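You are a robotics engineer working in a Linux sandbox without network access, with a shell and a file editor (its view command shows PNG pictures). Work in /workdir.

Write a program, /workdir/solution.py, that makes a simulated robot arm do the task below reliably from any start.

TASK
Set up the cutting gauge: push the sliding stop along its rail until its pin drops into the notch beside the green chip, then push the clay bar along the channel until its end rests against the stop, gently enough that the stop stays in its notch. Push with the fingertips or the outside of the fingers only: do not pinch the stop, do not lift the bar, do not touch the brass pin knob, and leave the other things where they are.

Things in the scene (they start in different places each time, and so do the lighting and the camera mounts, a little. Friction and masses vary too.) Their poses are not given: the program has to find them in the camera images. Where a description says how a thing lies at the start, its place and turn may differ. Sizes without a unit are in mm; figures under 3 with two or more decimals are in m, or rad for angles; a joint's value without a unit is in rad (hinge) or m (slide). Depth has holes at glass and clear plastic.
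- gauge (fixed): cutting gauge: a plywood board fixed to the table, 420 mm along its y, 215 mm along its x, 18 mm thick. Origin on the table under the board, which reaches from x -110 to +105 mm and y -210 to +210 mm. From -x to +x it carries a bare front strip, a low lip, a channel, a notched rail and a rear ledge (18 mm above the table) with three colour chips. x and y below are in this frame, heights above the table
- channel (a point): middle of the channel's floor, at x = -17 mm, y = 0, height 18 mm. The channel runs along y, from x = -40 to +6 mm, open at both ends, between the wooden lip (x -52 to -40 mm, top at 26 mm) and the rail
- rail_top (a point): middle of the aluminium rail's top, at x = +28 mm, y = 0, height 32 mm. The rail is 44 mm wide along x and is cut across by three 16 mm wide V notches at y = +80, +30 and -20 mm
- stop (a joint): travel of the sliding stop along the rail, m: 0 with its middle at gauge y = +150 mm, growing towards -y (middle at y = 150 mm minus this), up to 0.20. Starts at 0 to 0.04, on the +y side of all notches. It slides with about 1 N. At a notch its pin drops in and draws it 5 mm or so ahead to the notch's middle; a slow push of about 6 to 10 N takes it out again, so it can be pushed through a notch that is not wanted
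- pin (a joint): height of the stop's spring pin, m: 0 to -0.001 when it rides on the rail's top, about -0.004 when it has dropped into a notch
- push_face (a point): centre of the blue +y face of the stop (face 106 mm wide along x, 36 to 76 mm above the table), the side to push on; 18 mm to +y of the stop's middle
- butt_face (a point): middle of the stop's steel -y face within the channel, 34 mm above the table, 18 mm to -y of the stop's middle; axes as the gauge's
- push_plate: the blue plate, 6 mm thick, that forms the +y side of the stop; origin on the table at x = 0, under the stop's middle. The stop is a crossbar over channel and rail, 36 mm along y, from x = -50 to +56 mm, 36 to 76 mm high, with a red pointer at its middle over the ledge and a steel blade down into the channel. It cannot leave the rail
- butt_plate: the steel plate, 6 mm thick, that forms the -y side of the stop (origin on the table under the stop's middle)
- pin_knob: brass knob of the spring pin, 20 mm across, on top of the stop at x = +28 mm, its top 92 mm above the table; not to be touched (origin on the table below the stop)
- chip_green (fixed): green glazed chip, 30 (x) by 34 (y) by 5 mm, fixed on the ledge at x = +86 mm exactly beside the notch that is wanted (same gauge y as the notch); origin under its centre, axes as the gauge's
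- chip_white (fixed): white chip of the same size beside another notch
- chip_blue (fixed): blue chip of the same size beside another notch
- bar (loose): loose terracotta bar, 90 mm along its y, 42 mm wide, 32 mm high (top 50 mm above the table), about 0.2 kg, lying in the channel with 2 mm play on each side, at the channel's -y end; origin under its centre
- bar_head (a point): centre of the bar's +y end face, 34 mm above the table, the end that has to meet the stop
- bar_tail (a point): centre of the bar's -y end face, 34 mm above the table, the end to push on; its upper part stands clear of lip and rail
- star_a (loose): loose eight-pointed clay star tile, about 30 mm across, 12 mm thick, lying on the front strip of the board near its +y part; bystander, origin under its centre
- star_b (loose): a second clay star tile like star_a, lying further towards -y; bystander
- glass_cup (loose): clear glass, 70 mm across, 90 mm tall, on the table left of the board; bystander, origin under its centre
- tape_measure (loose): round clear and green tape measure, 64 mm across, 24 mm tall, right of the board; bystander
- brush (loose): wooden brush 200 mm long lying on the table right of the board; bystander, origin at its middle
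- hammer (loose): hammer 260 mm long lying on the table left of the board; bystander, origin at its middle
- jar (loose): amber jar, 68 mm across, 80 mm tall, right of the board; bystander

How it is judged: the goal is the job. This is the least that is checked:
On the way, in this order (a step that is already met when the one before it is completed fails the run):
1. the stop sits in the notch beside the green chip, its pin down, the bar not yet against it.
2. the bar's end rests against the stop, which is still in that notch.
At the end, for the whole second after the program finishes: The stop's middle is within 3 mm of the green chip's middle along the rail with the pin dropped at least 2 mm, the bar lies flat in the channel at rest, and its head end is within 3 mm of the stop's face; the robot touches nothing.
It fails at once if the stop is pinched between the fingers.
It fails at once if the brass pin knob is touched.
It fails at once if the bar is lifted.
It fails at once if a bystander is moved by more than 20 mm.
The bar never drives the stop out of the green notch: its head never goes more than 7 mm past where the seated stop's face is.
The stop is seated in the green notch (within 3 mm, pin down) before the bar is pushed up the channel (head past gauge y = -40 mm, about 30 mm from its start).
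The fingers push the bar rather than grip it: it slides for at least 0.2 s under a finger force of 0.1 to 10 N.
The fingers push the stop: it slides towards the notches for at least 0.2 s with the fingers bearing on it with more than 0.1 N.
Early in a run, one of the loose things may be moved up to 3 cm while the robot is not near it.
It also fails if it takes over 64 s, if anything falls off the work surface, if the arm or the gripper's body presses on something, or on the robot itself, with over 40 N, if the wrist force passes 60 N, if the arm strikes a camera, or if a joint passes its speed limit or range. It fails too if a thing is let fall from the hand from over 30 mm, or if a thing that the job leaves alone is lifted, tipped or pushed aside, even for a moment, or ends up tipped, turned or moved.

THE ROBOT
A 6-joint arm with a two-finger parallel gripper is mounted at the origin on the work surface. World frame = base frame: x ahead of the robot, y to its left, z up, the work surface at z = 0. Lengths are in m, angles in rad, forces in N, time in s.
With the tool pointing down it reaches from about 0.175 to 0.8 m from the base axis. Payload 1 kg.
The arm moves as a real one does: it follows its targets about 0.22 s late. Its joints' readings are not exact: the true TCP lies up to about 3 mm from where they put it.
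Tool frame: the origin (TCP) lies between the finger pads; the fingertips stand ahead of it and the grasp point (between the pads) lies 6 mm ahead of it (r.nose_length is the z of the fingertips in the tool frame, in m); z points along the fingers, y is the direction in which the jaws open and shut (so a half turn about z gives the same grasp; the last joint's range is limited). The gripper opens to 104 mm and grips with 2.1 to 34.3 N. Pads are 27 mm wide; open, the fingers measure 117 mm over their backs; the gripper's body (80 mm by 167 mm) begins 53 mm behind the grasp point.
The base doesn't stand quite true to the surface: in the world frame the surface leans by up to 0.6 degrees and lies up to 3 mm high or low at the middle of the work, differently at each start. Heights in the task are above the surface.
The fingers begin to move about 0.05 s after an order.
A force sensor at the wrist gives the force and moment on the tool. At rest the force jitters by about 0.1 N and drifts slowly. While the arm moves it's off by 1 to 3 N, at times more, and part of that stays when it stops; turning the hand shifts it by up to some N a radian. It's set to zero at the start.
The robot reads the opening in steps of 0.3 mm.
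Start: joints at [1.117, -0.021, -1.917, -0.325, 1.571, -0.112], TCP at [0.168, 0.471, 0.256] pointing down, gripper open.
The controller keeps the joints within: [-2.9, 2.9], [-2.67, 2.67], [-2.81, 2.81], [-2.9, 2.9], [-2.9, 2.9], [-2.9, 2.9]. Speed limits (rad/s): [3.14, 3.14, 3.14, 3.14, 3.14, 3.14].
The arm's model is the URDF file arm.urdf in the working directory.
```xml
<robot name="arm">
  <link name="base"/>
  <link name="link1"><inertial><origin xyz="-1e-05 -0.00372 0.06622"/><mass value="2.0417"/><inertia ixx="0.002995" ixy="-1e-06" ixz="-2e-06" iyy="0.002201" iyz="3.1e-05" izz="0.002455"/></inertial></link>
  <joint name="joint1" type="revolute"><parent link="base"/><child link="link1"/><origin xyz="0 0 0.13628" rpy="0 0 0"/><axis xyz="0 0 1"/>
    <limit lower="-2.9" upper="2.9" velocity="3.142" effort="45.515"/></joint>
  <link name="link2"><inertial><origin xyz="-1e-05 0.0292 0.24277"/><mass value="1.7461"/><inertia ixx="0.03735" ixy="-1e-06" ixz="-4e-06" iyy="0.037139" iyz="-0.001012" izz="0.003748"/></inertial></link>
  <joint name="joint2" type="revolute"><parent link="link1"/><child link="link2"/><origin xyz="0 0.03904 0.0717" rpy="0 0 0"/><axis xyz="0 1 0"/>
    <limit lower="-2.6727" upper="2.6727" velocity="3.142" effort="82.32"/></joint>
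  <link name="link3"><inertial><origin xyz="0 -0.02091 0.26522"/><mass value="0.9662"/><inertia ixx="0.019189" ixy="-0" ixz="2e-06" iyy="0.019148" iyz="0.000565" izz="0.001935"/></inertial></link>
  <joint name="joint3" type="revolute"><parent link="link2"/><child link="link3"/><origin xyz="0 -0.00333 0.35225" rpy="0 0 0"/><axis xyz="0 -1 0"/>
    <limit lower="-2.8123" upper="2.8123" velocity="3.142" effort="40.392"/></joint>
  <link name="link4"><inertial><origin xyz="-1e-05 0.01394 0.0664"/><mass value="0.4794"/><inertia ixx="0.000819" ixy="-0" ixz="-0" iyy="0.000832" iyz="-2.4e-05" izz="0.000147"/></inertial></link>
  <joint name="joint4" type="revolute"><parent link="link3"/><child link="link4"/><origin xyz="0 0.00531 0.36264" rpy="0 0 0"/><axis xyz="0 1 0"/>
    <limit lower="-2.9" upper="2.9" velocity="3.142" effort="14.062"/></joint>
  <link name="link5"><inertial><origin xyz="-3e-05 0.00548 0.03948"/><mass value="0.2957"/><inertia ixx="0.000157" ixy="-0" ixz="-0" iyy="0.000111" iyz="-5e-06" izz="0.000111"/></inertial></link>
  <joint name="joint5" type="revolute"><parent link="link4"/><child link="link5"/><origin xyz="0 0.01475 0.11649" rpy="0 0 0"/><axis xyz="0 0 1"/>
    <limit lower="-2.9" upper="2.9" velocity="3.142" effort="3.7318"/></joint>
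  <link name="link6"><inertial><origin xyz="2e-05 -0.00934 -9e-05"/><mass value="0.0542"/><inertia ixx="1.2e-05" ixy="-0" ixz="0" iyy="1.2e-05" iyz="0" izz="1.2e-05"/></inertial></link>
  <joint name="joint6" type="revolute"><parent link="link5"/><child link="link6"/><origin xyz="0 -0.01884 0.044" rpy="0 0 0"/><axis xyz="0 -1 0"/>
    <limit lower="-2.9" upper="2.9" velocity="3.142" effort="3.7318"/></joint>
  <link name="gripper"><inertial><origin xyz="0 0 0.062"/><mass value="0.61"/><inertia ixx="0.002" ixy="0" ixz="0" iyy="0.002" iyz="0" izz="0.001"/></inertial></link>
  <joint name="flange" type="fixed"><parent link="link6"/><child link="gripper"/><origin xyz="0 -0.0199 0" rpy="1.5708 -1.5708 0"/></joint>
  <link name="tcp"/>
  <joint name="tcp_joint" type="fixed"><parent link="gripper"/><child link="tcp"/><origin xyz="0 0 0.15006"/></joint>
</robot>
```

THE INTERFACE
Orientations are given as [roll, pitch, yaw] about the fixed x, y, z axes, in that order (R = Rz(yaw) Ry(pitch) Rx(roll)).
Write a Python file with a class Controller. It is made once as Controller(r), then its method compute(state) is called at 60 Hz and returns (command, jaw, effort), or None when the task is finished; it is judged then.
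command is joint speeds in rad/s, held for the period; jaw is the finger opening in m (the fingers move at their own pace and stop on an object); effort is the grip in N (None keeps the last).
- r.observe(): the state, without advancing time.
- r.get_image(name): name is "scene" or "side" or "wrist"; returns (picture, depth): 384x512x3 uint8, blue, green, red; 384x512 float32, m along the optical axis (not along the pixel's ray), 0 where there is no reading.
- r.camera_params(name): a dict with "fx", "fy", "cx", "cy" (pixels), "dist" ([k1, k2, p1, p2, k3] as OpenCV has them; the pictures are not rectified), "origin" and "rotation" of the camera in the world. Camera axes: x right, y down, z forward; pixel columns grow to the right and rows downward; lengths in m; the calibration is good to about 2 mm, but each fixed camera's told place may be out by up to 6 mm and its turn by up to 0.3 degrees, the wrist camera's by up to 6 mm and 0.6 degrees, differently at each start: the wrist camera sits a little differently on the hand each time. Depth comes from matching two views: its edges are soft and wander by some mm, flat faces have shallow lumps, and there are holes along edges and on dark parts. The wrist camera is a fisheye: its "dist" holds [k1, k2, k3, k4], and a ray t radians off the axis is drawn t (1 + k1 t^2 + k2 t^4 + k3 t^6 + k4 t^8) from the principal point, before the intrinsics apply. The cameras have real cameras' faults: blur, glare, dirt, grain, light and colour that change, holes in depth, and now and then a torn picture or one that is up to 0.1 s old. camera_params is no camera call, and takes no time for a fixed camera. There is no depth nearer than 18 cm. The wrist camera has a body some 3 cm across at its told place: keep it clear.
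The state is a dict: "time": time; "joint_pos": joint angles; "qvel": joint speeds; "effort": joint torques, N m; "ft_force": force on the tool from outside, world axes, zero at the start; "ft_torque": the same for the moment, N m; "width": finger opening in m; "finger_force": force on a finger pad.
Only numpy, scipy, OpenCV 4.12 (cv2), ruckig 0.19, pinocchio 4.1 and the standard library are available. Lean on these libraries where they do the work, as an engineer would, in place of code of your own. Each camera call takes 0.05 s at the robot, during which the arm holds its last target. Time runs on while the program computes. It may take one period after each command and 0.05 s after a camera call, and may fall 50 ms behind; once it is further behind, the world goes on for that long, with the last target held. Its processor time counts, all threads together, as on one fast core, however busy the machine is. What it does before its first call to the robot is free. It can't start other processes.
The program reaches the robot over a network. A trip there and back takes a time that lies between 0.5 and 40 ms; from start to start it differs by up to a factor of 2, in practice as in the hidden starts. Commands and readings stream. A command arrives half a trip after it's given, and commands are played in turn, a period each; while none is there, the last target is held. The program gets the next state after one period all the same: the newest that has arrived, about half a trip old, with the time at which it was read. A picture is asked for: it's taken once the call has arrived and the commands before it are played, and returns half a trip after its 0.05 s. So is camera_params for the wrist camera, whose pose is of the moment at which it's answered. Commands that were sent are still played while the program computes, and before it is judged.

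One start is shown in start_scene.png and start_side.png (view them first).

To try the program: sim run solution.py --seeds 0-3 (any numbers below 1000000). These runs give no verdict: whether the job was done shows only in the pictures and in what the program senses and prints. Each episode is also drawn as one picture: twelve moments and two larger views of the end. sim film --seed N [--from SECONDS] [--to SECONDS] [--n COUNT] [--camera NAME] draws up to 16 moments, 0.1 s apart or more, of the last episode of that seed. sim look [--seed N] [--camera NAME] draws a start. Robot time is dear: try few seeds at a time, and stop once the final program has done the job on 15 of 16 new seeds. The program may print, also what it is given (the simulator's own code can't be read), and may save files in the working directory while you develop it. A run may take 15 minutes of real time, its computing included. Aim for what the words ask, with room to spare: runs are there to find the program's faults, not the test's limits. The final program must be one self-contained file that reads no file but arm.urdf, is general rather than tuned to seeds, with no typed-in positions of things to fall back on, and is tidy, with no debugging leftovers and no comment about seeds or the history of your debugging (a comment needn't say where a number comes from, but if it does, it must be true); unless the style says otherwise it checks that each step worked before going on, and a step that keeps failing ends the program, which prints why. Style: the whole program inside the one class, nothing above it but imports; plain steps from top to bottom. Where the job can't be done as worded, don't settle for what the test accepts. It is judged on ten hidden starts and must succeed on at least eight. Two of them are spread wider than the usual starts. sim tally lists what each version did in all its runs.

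View /workdir/start_scene.png

View /workdir/start_side.png

```bash
cd /workdir; ls -la; sim --help; cat arm.urdf | head -50; nproc; python3 -c "import matplotlib; print('mpl')"
```

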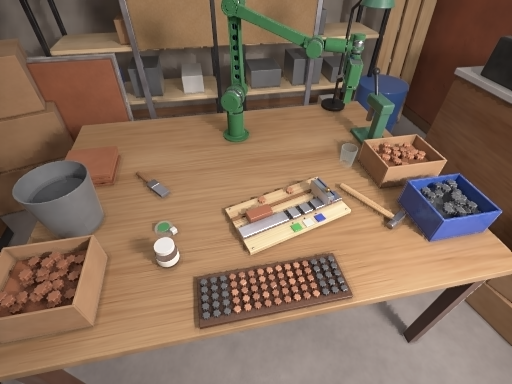

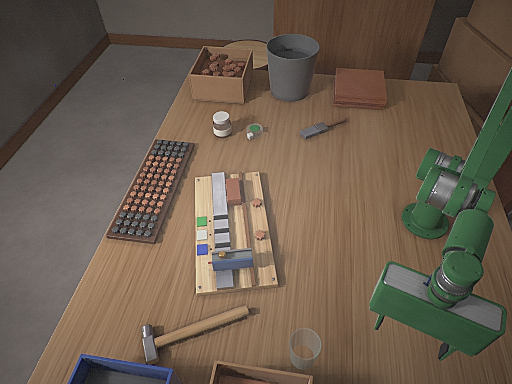

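```text
total 568
drwxr-xr-x  3 agent agent   4096 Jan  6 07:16 .
drwxr-xr-x 23 root  root    4096 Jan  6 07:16 ..
-rw-r--r--  1 agent agent   3043 Jan  1  1970 arm.urdf
drwxr-xr-x  2 agent agent   4096 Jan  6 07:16 pics
-rw-r--r--  1 agent agent 244347 Jan  1  1970 start_scene.png
-rw-r--r--  1 agent agent 317490 Jan  1  1970 start_side.png
usage: sim [-h] {run,look,film,tally} ...

positional arguments:
  {run,look,film,tally}

options:
  -h, --help            show this help message and exit
<robot name="arm">
  <link name="base"/>
  <link name="link1"><inertial><origin xyz="-1e-05 -0.00372 0.06622"/><mass value="2.0417"/><inertia ixx="0.002995" ixy="-1e-06" ixz="-2e-06" iyy="0.002201" iyz="3.1e-05" izz="0.002455"/></inertial></link>
  <joint name="joint1" type="revolute"><parent link="base"/><child link="link1"/><origin xyz="0 0 0.13628" rpy="0 0 0"/><axis xyz="0 0 1"/>
    <limit lower="-2.9" upper="2.9" velocity="3.142" effort="45.515"/></joint>
  <link name="link2"><inertial><origin xyz="-1e-05 0.0292 0.24277"/><mass value="1.7461"/><inertia ixx="0.03735" ixy="-1e-06" ixz="-4e-06" iyy="0.037139" iyz="-0.001012" izz="0.003748"/></inertial></link>
  <joint name="joint2" type="revolute"><parent link="link1"/><child link="link2"/><origin xyz="0 0.03904 0.0717" rpy="0 0 0"/><axis xyz="0 1 0"/>
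    <limit lower="-2.6727" upper="2.6727" velocity="3.142" effort="82.32"/></joint>
  <link name="link3"><inertial><origin xyz="0 -0.02091 0.26522"/><mass value="0.9662"/><inertia ixx="0.019189" ixy="-0" ixz="2e-06" iyy="0.019148" iyz="0.000565" izz="0.001935"/></inertial></link>
  <joint name="joint3" type="revolute"><parent link="link2"/><child link="link3"/><origin xyz="0 -0.00333 0.35225" rpy="0 0 0"/><axis xyz="0 -1 0"/>
    <limit lower="-2.8123" upper="2.8123" velocity="3.142" effort="40.392"/></joint>
  <link name="link4"><inertial><origin xyz="-1e-05 0.01394 0.0664"/><mass value="0.4794"/><inertia ixx="0.000819" ixy="-0" ixz="-0" iyy="0.000832" iyz="-2.4e-05" izz="0.000147"/></inertial></link>
  <joint name="joint4" type="revolute"><parent link="link3"/><child link="link4"/><origin xyz="0 0.00531 0.36264" rpy="0 0 0"/><axis xyz="0 1 0"/>
    <limit lower="-2.9" upper="2.9" velocity="3.142" effort="14.062"/></joint>
  <link name="link5"><inertial><origin xyz="-3e-05 0.00548 0.03948"/><mass value="0.2957"/><inertia ixx="0.000157" ixy="-0" ixz="-0" iyy="0.000111" iyz="-5e-06" izz="0.000111"/></inertial></link>
  <joint name="joint5" type="revolute"><parent link="link4"/><child link="link5"/><origin xyz="0 0.01475 0.11649" rpy="0 0 0"/><axis xyz="0 0 1"/>
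    <limit lower="-2.9" upper="2.9" velocity="3.142" effort="3.7318"/></joint>
  <link name="link6"><inertial><origin xyz="2e-05 -0.00934 -9e-05"/><mass value="0.0542"/><inertia ixx="1.2e-05" ixy="-0" ixz="0" iyy="1.2e-05" iyz="0" izz="1.2e-05"/></inertial></link>
  <joint name="joint6" type="revolute"><parent link="link5"/><child link="link6"/><origin xyz="0 -0.01884 0.044" rpy="0 0 0"/><axis xyz="0 -1 0"/>
    <limit lower="-2.9" upper="2.9" velocity="3.142" effort="3.7318"/></joint>
  <link name="gripper"><inertial><origin xyz="0 0 0.062"/><mass value="0.61"/><inertia ixx="0.002" ixy="0" ixz="0" iyy="0.002" iyz="0" izz="0.001"/></inertial></link>
  <joint name="flange" type="fixed"><parent link="link6"/><child link="gripper"/><origin xyz="0 -0.0199 0" rpy="1.5708 -1.5708 0"/></joint>
  <link name="tcp"/>
  <joint name="tcp_joint" type="fixed"><parent link="gripper"/><child link="tcp"/><origin xyz="0 0 0.15006"/></joint>
</robot>4
Traceback (most recent call last):
  File "<string>", line 1, in <module>
    import matplotlib; print('mpl')
    ^^^^^^^^^^^^^^^^^
ModuleNotFoundError: No module named 'matplotlib'
```

```bash
cd /workdir; for c in run look film tally; do sim $c --help; done; ls pics; python3 -c "
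import cv2,scipy,pinocchio,ruckig;print(cv2.__version__,scipy.__version__)
a=cv2.imread('start_side.png');b=cv2.imread('start_scene.png')
cv2.imwrite('/tmp/a.png',np.hstack([cv2.resize(a[150:384,150:512],None,fx=3,fy=3,interpolation=2)]) if 0 else cv2.resize(a[150:384,150:512],None,fx=3,fy=3,interpolation=2))
cv2.imwrite('/tmp/b.png',cv2.resize(b[0:270,200:420],None,fx=4,fy=4,interpolation=2))"
```

View /tmp/a.png

View /tmp/b.png

```text
usage: sim run [-h] [--seeds SEEDS] [--film] program

positional arguments:
  program

options:
  -h, --help     show this help message and exit
  --seeds SEEDS
  --film
usage: sim look [-h] [--seed SEED] [--camera CAMERA]

options:
  -h, --help       show this help message and exit
  --seed SEED
  --camera CAMERA
usage: sim film [-h] [--seed SEED] [--from START] [--to STOP] [--n N]
                [--camera CAMERA]

options:
  -h, --help       show this help message and exit
  --seed SEED
  --from START
  --to STOP
  --n N
  --camera CAMERA
usage: sim tally [-h] [program]

positional arguments:
  program

options:
  -h, --help  show this help message and exit
4.12.0 1.16.1
```

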